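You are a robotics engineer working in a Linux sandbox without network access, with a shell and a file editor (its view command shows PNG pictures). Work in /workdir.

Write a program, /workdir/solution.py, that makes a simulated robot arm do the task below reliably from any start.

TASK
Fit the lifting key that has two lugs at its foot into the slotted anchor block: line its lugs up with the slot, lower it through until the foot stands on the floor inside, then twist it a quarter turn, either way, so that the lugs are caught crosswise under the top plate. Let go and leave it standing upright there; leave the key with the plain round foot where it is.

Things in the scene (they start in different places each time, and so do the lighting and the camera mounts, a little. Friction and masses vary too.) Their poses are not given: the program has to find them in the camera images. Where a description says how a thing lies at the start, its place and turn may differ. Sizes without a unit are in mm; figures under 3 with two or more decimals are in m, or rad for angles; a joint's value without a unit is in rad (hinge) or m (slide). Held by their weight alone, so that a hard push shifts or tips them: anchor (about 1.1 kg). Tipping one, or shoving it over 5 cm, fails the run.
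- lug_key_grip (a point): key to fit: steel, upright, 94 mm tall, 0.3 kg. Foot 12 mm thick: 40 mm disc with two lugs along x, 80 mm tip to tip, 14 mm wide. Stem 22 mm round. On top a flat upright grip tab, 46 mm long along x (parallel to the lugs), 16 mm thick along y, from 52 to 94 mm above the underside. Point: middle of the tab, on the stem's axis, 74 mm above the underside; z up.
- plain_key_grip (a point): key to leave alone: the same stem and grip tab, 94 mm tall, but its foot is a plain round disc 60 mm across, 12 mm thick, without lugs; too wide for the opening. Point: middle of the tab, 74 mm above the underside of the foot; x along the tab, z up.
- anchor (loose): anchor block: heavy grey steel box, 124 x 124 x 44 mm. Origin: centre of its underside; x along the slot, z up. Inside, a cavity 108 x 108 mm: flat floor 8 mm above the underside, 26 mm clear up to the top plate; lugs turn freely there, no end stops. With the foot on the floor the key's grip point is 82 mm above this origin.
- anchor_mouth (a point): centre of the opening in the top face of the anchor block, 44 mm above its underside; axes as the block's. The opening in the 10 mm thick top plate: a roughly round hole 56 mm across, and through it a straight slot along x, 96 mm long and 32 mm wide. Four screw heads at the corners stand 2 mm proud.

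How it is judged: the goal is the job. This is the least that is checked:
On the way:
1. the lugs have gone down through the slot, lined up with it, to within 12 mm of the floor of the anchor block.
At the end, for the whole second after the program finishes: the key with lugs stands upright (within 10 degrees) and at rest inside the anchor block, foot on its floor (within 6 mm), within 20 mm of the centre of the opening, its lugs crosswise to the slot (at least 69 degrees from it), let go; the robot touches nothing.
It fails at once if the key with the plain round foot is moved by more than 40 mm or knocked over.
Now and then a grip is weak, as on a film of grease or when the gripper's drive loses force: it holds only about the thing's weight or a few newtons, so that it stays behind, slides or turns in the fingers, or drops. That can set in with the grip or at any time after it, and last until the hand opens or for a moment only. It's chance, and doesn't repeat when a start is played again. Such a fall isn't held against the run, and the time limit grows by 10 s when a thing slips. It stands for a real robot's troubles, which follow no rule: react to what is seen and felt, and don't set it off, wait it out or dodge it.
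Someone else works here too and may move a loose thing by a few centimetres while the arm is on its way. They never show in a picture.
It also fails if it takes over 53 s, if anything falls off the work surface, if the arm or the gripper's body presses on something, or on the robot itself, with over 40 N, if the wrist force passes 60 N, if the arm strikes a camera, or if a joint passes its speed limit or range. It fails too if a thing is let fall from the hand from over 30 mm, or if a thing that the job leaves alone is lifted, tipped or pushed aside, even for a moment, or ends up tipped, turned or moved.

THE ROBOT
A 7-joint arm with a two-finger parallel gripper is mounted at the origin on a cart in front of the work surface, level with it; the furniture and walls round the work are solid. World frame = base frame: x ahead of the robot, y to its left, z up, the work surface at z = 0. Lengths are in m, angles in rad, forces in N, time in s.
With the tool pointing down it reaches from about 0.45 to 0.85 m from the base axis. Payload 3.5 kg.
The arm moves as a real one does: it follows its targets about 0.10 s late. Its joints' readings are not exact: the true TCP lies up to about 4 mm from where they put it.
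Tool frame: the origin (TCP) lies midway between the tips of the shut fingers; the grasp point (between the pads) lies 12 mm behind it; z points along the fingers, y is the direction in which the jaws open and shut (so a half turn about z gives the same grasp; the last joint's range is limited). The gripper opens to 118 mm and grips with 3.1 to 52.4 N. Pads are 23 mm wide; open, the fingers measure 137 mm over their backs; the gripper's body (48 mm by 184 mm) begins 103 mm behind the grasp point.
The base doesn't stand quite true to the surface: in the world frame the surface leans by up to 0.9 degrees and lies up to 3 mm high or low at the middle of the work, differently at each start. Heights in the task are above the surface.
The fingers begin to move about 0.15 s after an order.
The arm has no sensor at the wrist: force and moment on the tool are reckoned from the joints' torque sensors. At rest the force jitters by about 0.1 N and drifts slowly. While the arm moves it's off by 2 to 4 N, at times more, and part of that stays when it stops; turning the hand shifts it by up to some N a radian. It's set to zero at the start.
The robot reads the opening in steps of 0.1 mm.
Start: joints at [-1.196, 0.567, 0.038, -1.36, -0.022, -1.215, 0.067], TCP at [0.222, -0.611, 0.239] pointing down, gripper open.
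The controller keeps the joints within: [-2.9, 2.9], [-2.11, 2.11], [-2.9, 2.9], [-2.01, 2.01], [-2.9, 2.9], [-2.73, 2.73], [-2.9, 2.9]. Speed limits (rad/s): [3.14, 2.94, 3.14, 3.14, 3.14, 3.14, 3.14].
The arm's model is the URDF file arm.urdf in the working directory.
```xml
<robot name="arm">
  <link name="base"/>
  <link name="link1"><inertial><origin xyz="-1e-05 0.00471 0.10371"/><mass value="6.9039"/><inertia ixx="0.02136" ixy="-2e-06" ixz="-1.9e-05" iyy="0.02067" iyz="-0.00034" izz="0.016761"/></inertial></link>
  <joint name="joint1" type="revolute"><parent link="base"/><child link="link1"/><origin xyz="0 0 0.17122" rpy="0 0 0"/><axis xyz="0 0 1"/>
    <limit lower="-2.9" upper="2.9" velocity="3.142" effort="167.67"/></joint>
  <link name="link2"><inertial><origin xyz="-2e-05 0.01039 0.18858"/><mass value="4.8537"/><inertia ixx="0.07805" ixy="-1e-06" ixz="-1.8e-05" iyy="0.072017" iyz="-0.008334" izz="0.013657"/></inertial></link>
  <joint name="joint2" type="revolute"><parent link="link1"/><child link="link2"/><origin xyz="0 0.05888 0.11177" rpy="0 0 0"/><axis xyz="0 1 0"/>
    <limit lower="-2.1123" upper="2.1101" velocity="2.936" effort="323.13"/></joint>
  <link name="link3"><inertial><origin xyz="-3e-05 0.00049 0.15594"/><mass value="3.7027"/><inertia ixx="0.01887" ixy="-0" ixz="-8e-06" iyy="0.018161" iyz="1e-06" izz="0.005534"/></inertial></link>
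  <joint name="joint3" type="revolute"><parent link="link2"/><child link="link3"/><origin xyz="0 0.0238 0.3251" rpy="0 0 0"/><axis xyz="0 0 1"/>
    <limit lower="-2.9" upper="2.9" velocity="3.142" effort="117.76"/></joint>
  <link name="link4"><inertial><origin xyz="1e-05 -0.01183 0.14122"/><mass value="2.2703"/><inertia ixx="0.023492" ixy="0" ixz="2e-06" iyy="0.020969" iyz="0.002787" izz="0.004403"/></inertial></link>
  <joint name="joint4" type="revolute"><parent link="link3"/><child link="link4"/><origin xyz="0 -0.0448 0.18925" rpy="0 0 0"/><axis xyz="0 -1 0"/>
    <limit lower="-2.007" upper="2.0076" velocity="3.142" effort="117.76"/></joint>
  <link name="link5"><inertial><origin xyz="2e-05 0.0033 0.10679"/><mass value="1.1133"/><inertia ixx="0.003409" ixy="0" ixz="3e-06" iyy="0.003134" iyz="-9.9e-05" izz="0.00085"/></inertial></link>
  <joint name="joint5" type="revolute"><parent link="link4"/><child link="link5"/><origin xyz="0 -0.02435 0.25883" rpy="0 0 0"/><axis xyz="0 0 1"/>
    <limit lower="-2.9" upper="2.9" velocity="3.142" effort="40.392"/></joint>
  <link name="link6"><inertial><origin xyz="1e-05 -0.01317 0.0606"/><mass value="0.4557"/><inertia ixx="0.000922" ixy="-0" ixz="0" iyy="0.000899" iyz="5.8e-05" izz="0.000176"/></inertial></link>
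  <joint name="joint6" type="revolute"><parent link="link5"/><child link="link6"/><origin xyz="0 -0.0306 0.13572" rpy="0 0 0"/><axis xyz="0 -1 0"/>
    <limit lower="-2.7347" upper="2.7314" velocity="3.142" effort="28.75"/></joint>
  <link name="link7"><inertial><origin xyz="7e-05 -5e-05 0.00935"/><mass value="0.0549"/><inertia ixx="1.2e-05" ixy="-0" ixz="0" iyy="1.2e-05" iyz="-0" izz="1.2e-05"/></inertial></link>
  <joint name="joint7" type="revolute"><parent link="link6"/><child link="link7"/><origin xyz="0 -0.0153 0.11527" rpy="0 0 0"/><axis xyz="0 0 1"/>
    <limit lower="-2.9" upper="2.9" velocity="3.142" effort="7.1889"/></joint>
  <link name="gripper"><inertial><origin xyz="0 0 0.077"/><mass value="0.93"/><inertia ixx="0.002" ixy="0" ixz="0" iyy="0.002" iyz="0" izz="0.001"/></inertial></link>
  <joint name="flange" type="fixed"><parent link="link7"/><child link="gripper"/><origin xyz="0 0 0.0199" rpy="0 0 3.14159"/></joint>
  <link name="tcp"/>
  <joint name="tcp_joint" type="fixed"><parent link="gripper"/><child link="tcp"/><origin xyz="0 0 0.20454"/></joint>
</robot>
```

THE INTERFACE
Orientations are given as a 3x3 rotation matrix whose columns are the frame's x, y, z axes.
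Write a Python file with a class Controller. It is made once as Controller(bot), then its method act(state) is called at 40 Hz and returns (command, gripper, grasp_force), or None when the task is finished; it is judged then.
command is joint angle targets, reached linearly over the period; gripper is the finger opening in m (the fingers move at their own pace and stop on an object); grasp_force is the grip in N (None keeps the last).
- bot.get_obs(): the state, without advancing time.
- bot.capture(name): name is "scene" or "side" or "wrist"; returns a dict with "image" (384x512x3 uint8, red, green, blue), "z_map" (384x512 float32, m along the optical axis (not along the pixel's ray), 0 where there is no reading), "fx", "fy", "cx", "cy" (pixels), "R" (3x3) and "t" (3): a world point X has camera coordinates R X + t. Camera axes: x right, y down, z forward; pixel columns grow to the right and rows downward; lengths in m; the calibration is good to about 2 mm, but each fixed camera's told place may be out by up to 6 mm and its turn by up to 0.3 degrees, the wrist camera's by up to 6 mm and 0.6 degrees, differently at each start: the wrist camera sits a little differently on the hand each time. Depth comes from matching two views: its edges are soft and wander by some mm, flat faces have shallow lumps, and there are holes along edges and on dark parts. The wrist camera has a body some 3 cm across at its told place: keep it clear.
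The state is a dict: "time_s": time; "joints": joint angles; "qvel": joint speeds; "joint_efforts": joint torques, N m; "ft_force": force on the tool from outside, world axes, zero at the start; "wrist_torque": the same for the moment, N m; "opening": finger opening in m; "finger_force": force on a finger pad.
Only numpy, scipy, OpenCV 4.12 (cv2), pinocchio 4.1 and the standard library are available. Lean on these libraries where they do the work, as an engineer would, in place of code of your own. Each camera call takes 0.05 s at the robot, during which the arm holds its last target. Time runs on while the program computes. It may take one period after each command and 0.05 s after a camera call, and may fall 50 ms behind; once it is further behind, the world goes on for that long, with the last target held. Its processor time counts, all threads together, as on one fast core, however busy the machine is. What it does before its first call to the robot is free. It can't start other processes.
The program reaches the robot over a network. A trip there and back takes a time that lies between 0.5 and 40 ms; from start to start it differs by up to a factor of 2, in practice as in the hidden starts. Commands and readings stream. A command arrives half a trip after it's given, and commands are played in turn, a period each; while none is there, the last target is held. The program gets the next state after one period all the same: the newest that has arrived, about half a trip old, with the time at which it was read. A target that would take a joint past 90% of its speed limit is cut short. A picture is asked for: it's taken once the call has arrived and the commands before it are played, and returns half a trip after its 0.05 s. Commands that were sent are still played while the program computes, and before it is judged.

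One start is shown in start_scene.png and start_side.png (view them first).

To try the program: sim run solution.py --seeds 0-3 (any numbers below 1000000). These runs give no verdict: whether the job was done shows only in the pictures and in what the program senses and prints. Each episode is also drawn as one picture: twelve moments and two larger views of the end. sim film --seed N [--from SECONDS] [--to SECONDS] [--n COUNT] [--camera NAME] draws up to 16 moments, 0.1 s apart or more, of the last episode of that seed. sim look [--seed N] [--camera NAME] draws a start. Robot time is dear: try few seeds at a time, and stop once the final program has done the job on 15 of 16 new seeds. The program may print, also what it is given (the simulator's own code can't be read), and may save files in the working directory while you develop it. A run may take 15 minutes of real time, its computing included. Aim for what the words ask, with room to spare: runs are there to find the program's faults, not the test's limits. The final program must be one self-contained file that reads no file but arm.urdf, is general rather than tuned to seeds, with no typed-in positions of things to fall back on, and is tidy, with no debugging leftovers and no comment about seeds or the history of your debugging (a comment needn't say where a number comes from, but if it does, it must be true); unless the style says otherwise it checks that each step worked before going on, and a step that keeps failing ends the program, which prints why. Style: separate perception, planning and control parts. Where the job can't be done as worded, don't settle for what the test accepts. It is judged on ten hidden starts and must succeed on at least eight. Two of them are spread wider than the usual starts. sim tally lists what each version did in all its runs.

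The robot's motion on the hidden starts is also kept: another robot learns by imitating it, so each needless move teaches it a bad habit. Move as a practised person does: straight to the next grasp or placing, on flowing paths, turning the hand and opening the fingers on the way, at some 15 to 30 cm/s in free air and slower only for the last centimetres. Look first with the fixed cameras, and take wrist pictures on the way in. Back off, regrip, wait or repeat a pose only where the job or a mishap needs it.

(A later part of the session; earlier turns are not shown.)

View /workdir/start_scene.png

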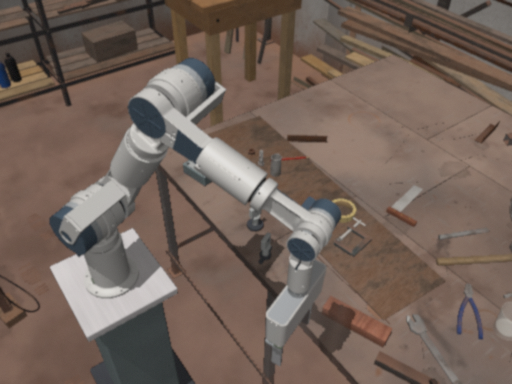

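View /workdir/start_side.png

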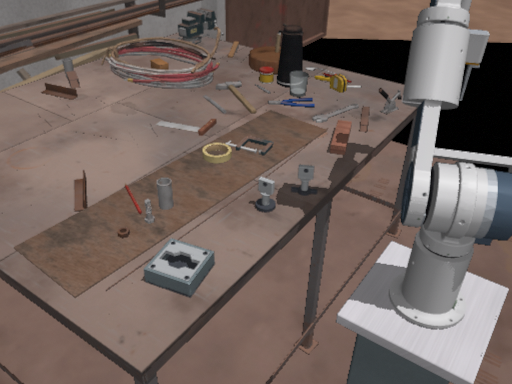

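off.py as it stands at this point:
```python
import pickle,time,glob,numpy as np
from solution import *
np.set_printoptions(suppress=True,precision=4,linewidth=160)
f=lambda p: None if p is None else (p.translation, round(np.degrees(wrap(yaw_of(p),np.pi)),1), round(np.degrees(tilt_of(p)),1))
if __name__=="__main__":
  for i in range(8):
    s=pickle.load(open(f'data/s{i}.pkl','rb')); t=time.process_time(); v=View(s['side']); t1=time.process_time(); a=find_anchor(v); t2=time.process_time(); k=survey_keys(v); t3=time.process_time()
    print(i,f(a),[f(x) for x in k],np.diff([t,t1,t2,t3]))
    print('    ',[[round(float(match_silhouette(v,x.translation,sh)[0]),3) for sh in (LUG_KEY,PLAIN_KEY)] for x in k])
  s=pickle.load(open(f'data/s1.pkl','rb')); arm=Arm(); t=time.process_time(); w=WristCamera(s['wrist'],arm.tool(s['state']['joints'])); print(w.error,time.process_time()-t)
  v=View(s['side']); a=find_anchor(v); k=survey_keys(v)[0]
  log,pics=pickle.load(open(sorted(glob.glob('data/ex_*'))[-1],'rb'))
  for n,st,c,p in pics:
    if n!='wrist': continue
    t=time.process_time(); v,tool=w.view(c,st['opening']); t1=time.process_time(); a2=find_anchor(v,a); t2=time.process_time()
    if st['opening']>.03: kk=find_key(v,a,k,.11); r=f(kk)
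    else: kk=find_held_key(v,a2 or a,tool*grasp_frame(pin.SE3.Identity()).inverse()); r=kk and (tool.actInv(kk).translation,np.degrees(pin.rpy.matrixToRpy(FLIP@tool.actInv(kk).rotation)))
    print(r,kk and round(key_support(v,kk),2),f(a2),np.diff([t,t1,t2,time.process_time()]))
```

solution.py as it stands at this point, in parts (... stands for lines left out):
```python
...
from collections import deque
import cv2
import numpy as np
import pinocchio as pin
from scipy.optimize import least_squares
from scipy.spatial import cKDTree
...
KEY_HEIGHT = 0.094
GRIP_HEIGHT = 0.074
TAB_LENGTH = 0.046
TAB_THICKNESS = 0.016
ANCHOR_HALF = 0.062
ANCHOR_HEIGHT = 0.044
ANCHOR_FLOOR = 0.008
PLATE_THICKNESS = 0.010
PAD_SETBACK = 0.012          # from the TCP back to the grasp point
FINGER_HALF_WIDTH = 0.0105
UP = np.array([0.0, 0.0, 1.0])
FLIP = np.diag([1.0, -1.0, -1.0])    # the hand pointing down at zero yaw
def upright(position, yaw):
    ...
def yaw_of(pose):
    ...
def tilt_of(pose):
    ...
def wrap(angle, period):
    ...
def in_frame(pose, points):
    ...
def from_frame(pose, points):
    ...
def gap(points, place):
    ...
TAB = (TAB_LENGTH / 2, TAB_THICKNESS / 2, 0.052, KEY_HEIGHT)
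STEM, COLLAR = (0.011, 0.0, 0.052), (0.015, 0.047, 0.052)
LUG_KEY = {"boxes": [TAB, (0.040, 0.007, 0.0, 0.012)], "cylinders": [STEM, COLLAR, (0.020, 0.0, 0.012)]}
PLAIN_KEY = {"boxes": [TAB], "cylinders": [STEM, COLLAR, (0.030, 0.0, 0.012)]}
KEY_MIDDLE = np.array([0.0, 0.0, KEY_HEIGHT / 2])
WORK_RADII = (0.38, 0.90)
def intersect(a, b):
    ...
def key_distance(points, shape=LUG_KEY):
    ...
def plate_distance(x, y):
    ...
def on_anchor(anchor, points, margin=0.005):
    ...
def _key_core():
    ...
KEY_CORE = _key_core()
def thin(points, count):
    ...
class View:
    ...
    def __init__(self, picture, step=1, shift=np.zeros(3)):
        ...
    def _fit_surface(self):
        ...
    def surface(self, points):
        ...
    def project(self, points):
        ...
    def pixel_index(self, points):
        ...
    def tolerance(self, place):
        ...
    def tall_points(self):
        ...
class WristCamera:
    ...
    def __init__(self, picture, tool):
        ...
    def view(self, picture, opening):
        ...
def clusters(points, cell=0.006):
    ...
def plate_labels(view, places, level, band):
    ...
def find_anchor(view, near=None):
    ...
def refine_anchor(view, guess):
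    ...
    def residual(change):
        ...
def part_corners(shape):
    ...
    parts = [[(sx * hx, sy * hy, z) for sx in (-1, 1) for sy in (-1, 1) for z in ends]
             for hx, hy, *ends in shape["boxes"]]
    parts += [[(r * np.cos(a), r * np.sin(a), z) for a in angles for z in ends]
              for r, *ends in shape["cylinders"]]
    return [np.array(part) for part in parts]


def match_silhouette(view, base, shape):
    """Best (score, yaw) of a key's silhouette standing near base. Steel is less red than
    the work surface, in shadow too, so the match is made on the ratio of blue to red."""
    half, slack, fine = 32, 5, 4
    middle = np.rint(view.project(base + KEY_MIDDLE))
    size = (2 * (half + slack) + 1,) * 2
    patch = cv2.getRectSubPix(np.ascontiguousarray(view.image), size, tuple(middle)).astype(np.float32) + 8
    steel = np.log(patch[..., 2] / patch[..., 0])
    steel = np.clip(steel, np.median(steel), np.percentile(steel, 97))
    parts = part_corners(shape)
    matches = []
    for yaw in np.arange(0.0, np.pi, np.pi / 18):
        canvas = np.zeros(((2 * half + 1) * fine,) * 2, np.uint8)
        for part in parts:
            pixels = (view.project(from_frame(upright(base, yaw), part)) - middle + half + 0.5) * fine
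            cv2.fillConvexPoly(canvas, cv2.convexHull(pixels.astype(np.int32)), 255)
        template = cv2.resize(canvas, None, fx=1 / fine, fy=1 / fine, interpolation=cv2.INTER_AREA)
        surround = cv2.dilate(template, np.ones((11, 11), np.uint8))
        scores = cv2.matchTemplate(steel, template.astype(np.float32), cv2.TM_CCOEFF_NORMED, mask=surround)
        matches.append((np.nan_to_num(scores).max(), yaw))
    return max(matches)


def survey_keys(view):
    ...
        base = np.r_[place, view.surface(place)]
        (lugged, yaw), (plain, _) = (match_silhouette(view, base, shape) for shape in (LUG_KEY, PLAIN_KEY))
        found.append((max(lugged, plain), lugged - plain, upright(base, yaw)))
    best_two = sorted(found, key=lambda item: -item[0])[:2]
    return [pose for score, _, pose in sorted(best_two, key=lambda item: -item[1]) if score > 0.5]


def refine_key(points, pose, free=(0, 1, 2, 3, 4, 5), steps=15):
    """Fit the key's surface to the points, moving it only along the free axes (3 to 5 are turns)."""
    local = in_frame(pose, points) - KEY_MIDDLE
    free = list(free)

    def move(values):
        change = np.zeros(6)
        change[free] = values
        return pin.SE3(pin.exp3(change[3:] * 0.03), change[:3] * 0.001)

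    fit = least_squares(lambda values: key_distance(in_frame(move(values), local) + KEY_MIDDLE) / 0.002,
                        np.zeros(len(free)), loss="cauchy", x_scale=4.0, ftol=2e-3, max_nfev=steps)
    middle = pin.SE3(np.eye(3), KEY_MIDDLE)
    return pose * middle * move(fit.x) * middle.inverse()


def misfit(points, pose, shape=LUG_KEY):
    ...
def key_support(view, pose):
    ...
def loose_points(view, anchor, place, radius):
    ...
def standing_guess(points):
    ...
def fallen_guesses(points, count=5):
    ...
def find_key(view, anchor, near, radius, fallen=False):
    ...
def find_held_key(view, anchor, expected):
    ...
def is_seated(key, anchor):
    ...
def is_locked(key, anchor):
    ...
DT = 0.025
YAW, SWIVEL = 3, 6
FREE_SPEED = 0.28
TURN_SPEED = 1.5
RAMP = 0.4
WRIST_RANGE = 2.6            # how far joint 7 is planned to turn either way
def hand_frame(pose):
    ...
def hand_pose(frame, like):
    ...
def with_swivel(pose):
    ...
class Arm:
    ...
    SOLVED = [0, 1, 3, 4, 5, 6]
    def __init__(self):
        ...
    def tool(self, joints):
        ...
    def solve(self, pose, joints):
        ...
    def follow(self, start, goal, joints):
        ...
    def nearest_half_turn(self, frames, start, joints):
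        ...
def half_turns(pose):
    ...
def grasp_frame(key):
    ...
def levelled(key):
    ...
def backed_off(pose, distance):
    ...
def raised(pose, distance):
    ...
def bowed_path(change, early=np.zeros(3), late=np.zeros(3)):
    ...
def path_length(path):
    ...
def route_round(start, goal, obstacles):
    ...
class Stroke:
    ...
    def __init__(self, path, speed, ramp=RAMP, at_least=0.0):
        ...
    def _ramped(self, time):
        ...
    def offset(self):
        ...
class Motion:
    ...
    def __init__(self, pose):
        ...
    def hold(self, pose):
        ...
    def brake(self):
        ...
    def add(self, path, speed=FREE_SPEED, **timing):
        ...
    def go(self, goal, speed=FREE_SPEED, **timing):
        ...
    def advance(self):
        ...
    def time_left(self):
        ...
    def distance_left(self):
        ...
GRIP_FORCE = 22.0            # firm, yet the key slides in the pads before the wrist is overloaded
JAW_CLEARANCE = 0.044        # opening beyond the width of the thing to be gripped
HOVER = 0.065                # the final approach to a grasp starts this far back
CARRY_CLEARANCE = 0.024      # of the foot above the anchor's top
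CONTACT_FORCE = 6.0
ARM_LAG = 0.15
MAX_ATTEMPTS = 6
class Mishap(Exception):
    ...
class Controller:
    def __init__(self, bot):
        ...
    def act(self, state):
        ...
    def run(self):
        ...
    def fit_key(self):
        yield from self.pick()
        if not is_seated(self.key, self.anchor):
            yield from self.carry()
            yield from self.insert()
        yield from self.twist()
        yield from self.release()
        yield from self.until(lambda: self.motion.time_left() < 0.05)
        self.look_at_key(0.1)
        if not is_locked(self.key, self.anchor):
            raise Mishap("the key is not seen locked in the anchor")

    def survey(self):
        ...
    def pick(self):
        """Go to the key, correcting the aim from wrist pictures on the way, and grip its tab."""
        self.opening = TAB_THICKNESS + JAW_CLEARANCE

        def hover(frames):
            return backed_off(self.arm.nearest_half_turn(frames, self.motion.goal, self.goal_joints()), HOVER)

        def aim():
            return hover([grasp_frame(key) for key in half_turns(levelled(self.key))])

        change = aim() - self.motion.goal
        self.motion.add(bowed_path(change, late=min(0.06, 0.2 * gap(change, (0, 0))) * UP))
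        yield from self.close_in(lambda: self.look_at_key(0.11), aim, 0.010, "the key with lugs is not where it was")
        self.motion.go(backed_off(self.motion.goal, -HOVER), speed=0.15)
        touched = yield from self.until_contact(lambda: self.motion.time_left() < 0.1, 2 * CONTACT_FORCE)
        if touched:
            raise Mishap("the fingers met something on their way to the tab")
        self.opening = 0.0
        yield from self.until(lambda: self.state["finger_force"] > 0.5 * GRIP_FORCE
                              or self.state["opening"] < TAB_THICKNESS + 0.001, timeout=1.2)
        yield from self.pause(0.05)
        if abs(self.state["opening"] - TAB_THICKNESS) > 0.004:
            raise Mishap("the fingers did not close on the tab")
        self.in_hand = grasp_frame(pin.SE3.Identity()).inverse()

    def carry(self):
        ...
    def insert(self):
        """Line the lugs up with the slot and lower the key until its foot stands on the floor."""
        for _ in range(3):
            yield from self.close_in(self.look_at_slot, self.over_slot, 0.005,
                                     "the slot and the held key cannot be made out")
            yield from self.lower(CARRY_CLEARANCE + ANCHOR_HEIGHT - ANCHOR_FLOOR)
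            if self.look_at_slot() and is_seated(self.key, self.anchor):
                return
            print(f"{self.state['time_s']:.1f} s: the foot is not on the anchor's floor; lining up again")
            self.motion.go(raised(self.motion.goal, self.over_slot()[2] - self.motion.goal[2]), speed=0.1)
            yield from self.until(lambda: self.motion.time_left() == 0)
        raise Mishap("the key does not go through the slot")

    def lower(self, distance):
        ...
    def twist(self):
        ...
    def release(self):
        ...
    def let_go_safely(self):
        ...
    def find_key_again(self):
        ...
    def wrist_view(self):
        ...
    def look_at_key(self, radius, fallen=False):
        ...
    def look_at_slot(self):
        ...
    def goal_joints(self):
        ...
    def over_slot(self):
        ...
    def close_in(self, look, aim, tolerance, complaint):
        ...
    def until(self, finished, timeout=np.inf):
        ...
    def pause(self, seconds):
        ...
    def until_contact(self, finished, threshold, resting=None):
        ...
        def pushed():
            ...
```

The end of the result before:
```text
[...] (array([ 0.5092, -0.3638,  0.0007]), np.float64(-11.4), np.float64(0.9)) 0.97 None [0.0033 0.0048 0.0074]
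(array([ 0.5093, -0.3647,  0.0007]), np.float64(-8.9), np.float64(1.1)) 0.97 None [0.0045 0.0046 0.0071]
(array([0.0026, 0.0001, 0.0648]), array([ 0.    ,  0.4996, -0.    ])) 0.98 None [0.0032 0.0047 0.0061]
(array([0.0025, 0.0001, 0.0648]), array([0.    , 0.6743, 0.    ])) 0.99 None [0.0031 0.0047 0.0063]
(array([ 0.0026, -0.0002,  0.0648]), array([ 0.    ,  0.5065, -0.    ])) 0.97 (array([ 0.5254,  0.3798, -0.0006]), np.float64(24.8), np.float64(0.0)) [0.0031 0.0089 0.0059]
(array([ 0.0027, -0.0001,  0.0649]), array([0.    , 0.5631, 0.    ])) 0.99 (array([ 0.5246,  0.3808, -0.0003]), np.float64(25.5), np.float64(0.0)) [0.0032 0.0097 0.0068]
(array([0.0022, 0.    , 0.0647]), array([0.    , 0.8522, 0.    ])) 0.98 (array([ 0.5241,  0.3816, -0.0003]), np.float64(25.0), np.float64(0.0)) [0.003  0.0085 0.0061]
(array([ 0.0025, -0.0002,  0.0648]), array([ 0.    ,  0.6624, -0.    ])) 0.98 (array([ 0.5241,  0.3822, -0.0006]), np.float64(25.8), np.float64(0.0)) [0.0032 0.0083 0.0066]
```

```bash
cd /workdir; python3 - <<'E'
s=open('solution.py').read()
a=s.index('def match_silhouette'); b=s.index('def refine_key')
s=s[:a]+'''def silhouette(view, pose, shape, corner, size, fine=4):
    """How much of each pixel of a square patch of the picture a key would cover."""
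    canvas = np.zeros((size * fine, size * fine), np.uint8)
    for part in part_corners(shape):
        pixels = (view.project(from_frame(pose, part)) - corner + 0.5) * fine
        cv2.fillConvexPoly(canvas, cv2.convexHull(pixels.astype(np.int32)), 255)
    return cv2.resize(canvas, (size, size), interpolation=cv2.INTER_AREA)


def match_silhouettes(view, base, neighbours):
    """Scores of the lugged and the plain key's silhouette near base, and the lugged one's yaw.
    Steel is less red than the work surface, in shadow too, so the match is made on the ratio
    of blue to red. Pixels at the neighbouring things' points are left out."""
    size, slack = 64, 4
    corner = np.rint(view.project(base + KEY_MIDDLE)).astype(int) - size // 2
    rows, columns = (np.clip(start + np.arange(-slack, size + slack), 0, limit - 1)
                     for start, limit in zip(corner[::-1], view.depth.shape))
    patch = view.image[np.ix_(rows, columns)].astype(np.float32) + 8
    steel = np.log(patch[..., 2] / patch[..., 0])
    steel = np.clip(steel, np.median(steel), np.percentile(steel, 97))
    points = view.points.reshape(*view.depth.shape, 3)[np.ix_(rows, columns)][slack:-slack, slack:-slack]
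    clear = np.isinf(cKDTree(neighbours[:, :2]).query(points[..., :2], distance_upper_bound=0.035)[0])
    clear |= gap(points, base) < 0.04

    def score(shape, yaw):
        template = silhouette(view, upright(base, yaw), shape, corner, size)
        mask = ((cv2.dilate(template, np.ones((11, 11), np.uint8)) > 0) & clear).astype(np.uint8)
        scores = cv2.matchTemplate(steel, template.astype(np.float32), cv2.TM_CCOEFF_NORMED, mask=mask)
        return np.nan_to_num(scores, posinf=0.0).max()

    yaws = np.arange(0.0, np.pi, np.pi / 12)
    lugged, yaw = max((score(LUG_KEY, yaw), yaw) for yaw in yaws)
    return lugged, max(score(PLAIN_KEY, yaw) for yaw in yaws[::2]), yaw


def survey_keys(view):
    """Rough poses of the standing keys in a fixed camera's view, the likeliest to have lugs first."""
    found = []
    raised_off = view.valid & view.in_reach & (view.height > 0.03) & (view.height < 0.15)
    things = np.vstack([np.empty((0, 3))] + clusters(view.points[raised_off]))
    for group in clusters(view.points[raised_off & (view.height > 0.055)]):
        top = np.percentile(group[:, 2] - view.surface(group), 97)
        if abs(top - KEY_HEIGHT) > 0.016 or np.ptp(group[:, :2], axis=0).max() > 0.09:
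            continue
        place = np.median(group[:, :2], axis=0)
        base = np.r_[place, view.surface(place)]
        lugged, plain, yaw = match_silhouettes(view, base, things[gap(things, base) > 0.06])
        found.append((max(lugged, plain), lugged - plain, upright(base, yaw)))
    best_two = sorted(found, key=lambda item: -item[0])[:2]
    return [pose for score, _, pose in sorted(best_two, key=lambda item: -item[1]) if score > 0.5]


'''+s[b:]
open('solution.py','w').write(s)
s=open('off.py').read()
s=s.replace("    print('    ',[[round(float(match_silhouette(v,x.translation,sh)[0]),3) for sh in (LUG_KEY,PLAIN_KEY)] for x in k])\n","")
s=s.replace('if __name__=="__main__":','''import solution
_m=solution.match_silhouettes
def mm(v,b,n):
    r=_m(v,b,n); print('       ',b,np.array(r)); return r
if __name__=="__main__":
  solution.match_silhouettes=mm''')
open('off.py','w').write(s)
E
export OMP_NUM_THREADS=1 OPENBLAS_NUM_THREADS=1; python3 off.py | head -34
cat > harness.txt <<'E'

import pickle, time, os
_Base = Controller
class _Bot:
    def __init__(s, bot, c): s.bot=bot; s.c=c
    def capture(s, n):
        p=s.bot.capture(n); s.c.pics.append((n,s.c.state,p,len(s.c.log))); return p
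class Controller(_Base):
    def __init__(s, bot):
        s.pics=[]; s.log=[]; s.ev=[]; s.phase=''; s.t0=0
        super().__init__(_Bot(bot,s))
    def note(s,*a): s.ev.append(f"{s.state['time_s']:.2f} "+' '.join(str(x) for x in a))
    def inject(s,out): return out
    def act(s, st):
        t=time.process_time(); out=super().act(st)
        if out is None:
            name=f"data/run_{int(time.time()*1000)%10**8}.pkl"
            r=s.anchor.actInv(s.key)
            print(name,'final',(r.translation*1000).round(1),round(np.degrees(yaw_of(r))),round(np.degrees(tilt_of(r)),1),'anchor',s.anchor.translation.round(3), 'pics',len(s.pics))
            if VERBOSE: print('\n'.join(s.ev))
            pickle.dump((s.log,s.pics,s.ev),open(name,'wb')); return None
        out=s.inject(out)
        s.log.append((st,s.motion.pose.copy(),out,s.phase,time.process_time()-t)); return out
def _f(p): return f"{(p.translation*1000).round(1)} yaw {np.degrees(yaw_of(p)):.0f} tilt {np.degrees(tilt_of(p)):.1f}"
def _wrapgen(n):
    def g(s,*a,**k):
        s.phase=n; s.t0=s.state['time_s']; s.note(n); return (yield from getattr(_Base,n)(s,*a,**k))
    setattr(Controller,n,g)
for _n in PHASES: _wrapgen(_n)
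def _wraplook(n):
    def g(s,*a,**k):
        r=getattr(_Base,n)(s,*a,**k); s.note('  ',n,r,'K',_f(s.key),'A',_f(s.anchor),'H',None if s.in_hand is None else (s.in_hand.translation*1000).round(1)); return r
    setattr(Controller,n,g)
for _n in ('survey','look_at_key','look_at_slot'): _wraplook(_n)
E
cat > mk.sh <<'E'
#!/bin/bash
# mk.sh VERBOSE [injection file]
(cat solution.py; echo "VERBOSE=$1"; echo "PHASES=[n for n in ('pick','carry','insert','lower','twist','release','let_go_safely','find_key_again','stand_up') if hasattr(Controller,n)]"; cat harness.txt $2) > dev.py
E
chmod +x mk.sh; ./mk.sh 1; sim run dev.py --seeds 0-1
```

```text
        [ 0.4878 -0.3296 -0.0102] [0.9492 0.83   1.5708]
        [ 0.5138 -0.0536 -0.0071] [0.7715 0.9488 2.3562]
        [ 0.7313  0.0535 -0.0021] [0.8128 0.7582 1.8326]
0 (array([ 0.4876,  0.1343, -0.0065]), np.float64(-26.9), np.float64(0.0)) [(array([ 0.4878, -0.3296, -0.0102]), np.float64(-90.0), np.float64(0.0)), (array([ 0.5138, -0.0536, -0.0071]), np.float64(-45.0), np.float64(0.0))] [0.0243 0.0274 0.1224]
        [ 0.4851 -0.122   0.0033] [0.8333 0.9471 2.8798]
        [ 0.503  -0.3528  0.0042] [0.9342 0.8416 2.8798]
        [0.7734 0.0819 0.0047] [0.7819 0.7187 2.8798]
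1 (array([0.5156, 0.3862, 0.0009]), np.float64(25.3), np.float64(0.0)) [(array([ 0.503 , -0.3528,  0.0042]), np.float64(-15.0), np.float64(0.0)), (array([ 0.4851, -0.122 ,  0.0033]), np.float64(-15.0), np.float64(0.0))] [0.0187 0.0255 0.1161]
        [ 0.4987 -0.2598 -0.0101] [0.9549 0.8468 2.618 ]
        [ 0.5237 -0.0715 -0.0068] [0.7718 0.946  2.8798]
        [0.746  0.0699 0.0016] [0.8242 0.787  1.8326]
2 (array([ 0.5196,  0.1684, -0.0055]), np.float64(-21.4), np.float64(0.0)) [(array([ 0.4987, -0.2598, -0.0101]), np.float64(-30.0), np.float64(0.0)), (array([ 0.5237, -0.0715, -0.0068]), np.float64(-15.0), np.float64(0.0))] [0.0191 0.0228 0.1156]
        [ 0.4558 -0.0619  0.0023] [0.8081 0.9268 2.8798]
        [ 0.5098 -0.2285  0.0049] [0.9367 0.796  2.0944]
        [0.7497 0.0886 0.0129] [0.7387 0.6912 2.8798]
3 (array([0.4972, 0.0681, 0.0013]), np.float64(5.3), np.float64(0.0)) [(array([ 0.5098, -0.2285,  0.0049]), np.float64(-60.0), np.float64(0.0)), (array([ 0.4558, -0.0619,  0.0023]), np.float64(-15.0), np.float64(0.0))] [0.0086 0.0257 0.1286]
        [ 0.4846 -0.0363 -0.004 ] [0.925  0.8007 0.2618]
        [ 0.5359 -0.2775 -0.0031] [0.8667 0.9401 0.5236]
        [ 0.7407  0.0929 -0.0018] [0.8118 0.7638 1.5708]
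4 (array([ 0.5446,  0.1953, -0.0059]), np.float64(1.2), np.float64(0.0)) [(array([ 0.4846, -0.0363, -0.004 ]), np.float64(15.0), np.float64(0.0)), (array([ 0.5359, -0.2775, -0.0031]), np.float64(30.0), np.float64(0.0))] [0.0129 0.023  0.1243]
        [ 0.4702 -0.0856 -0.005 ] [0.9194 0.7811 0.2618]
        [ 0.4717 -0.253  -0.0071] [0.8325 0.9411 2.8798]
        [0.747  0.1001 0.0031] [0.8044 0.7669 1.8326]
5 (array([0.4999, 0.3663, 0.0008]), np.float64(-11.8), np.float64(0.0)) [(array([ 0.4702, -0.0856, -0.005 ]), np.float64(15.0), np.float64(0.0)), (array([ 0.4717, -0.253 , -0.0071]), np.float64(-15.0), np.float64(0.0))] [0.0089 0.0233 0.1283]
        [ 0.4472 -0.1454  0.0038] [0.9008 0.7783 0.    ]
        [ 0.5185 -0.3147  0.0046] [0.8278 0.9223 1.309 ]
        [0.7511 0.0815 0.0084] [0.7887 0.7343 1.8326]
6 (array([0.4907, 0.2209, 0.0041]), np.float64(-7.2), np.float64(0.0)) [(array([ 0.4472, -0.1454,  0.0038]), np.float64(0.0), np.float64(0.0)), (array([ 0.5185, -0.3147,  0.0046]), np.float64(75.0), np.float64(0.0))] [0.0093 0.0249 0.1192]
        [ 0.4914 -0.0364  0.0018] [0.7812 0.9432 2.618 ]
        [ 0.5392 -0.3326  0.0001] [0.9279 0.8261 0.5236]
        [0.7279 0.1011 0.0103] [0.8143 0.7585 1.8326]
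7 (array([0.4971, 0.1691, 0.0029]), np.float64(-16.1), np.float64(0.0)) [(array([ 0.5392, -0.3326,  0.0001]), np.float64(30.0), np.float64(0.0)), (array([ 0.4914, -0.0364,  0.0018]), np.float64(-30.0), np.float64(0.0))] [0.009  0.0245 0.1068]
[-0.002  -0.0046  0.    ] 0.01568287199999996
        [ 0.4851 -0.122   0.0033] [0.8333 0.9471 2.8798]
seed 0: ran (14.57 s, 0.1 s of it while the program computed)
  peaks (forces smoothed over 0.04 s; joint_speed as a share of its limit): {'wrist_N': 46.65, 'joint_speed': 0.49}
  printed:
    8.5 s: the key jams as it is turned
    Done: the key stands locked in the anchor.
    data/run_19015092.pkl final [-0.4 -0.8  8.3] -89 0.9 anchor [0.494 0.126 0.004] pics 12
    0.00    survey True K [ 487.8 -329.6  -10.2] yaw 90 tilt 0.0 A [487.6 134.3  -6.5] yaw 153 tilt 0.0 H None
    0.00 pick
    1.43    look_at_key True K [ 503.4 -340.8    2.3] yaw 66 tilt 5.2 A [487.6 134.3  -6.5] yaw 153 tilt 0.0 H None
    1.93    look_at_key True K [ 4.918e+02 -3.422e+02  4.000e-01] yaw 86 tilt 0.5 A [487.6 134.3  -6.5] yaw 153 tilt 0.0 H None
    2.24    look_at_key True K [ 4.908e+02 -3.413e+02  2.000e-01] yaw 86 tilt 0.9 A [487.6 134.3  -6.5] yaw 153 tilt 0.0 H None
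    3.49 carry
    3.92 insert
    5.92    look_at_slot False K [597.9  47.6  62.7] yaw -39 tilt 0.9 A [487.6 134.3  -6.5] yaw 153 tilt 0.0 H [-1.1  0.  61.6]
    6.40    look_at_slot True K [511.  120.7  63. ] yaw -29 tilt 0.7 A [494.  126.1   4.1] yaw 152 tilt 0.0 H [-0.6 -0.5 61.6]
    6.60    look_at_slot True K [491.4 133.3  63. ] yaw -27 tilt 0.7 A [493.8 126.    4.1] yaw 152 tilt 0.0 H [-0.9 -0.2 61.6]
    6.60 lower
    7.91    look_at_slot True K [494.2 125.7  12.7] yaw -28 tilt 0.1 A [493.9 125.4   4.1] yaw 152 tilt 0.0 H [-1.   0.  61.5]
    7.91 twist
    8.53 let_go_safely
    9.11 release
    9.31 find_key_again
    10.18    look_at_key True K [493.5 126.6  12.6] yaw 14 tilt 1.4 A [493.5 126.2   4.1] yaw 152 tilt 0.0 H None
    10.18 pick
    10.18    look_at_key True K [493.8 126.6  12.4] yaw 16 tilt 1.1 A [493.6 126.    4.1] yaw 152 tilt 0.0 H None
    11.49 twist
    12.34 release
    13.22    look_at_key True K [494.4 126.6  12.5] yaw 63 tilt 0.9 A [493.7 126.    4.2] yaw 152 tilt 0.0 H None
seed 1: ran (11.74 s, 0.09 s of it while the program computed)
  peaks (forces smoothed over 0.04 s; joint_speed as a share of its limit): {'wrist_N': 19.76, 'joint_speed': 0.49}
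  printed:
    Done: the key stands locked in the anchor.
    data/run_19012032.pkl final [-1.5  1.3  8. ] 90 0.7 anchor [ 0.525  0.383 -0.001] pics 8
    0.00    survey True K [ 503.  -352.8    4.2] yaw 165 tilt 0.0 A [515.6 386.2   0.9] yaw 25 tilt 0.0 H None
    0.00 pick
    1.43    look_at_key True K [ 5.098e+02 -3.632e+02  5.000e-01] yaw 171 tilt 1.4 A [515.6 386.2   0.9] yaw 25 tilt 0.0 H None
    1.90    look_at_key True K [ 509.4 -365.2    0. ] yaw 172 tilt 1.5 A [515.6 386.2   0.9] yaw 25 tilt 0.0 H None
    3.15 carry
    3.62 insert
    6.33    look_at_slot True K [586.1 257.   70.4] yaw 20 tilt 0.8 A [525.2 381.1  -0.6] yaw 25 tilt 0.0 H [-0.6 -0.3 61.7]
    6.81    look_at_slot True K [534.2 354.8  69.9] yaw 24 tilt 0.8 A [524.  381.9  -0.9] yaw 25 tilt 0.0 H [-0.9 -0.1 61.7]
    6.81 lower
    8.11    look_at_slot True K [524.9 381.4   7.7] yaw 25 tilt 0.2 A [524.2 381.8  -1.2] yaw 25 tilt 0.0 H [-0.8 -0.2 61.7]
    8.11 twist
    9.51 release
    10.38    look_at_key True K [522.8 383.3   7.5] yaw 115 tilt 0.7 A [524.7 382.8  -0.6] yaw 25 tilt 0.0 H None
seed 0 drawn, picture: /workdir/pics/film_11_0.png
seed 1 drawn, picture: /workdir/pics/film_11_1.png
2 run
```

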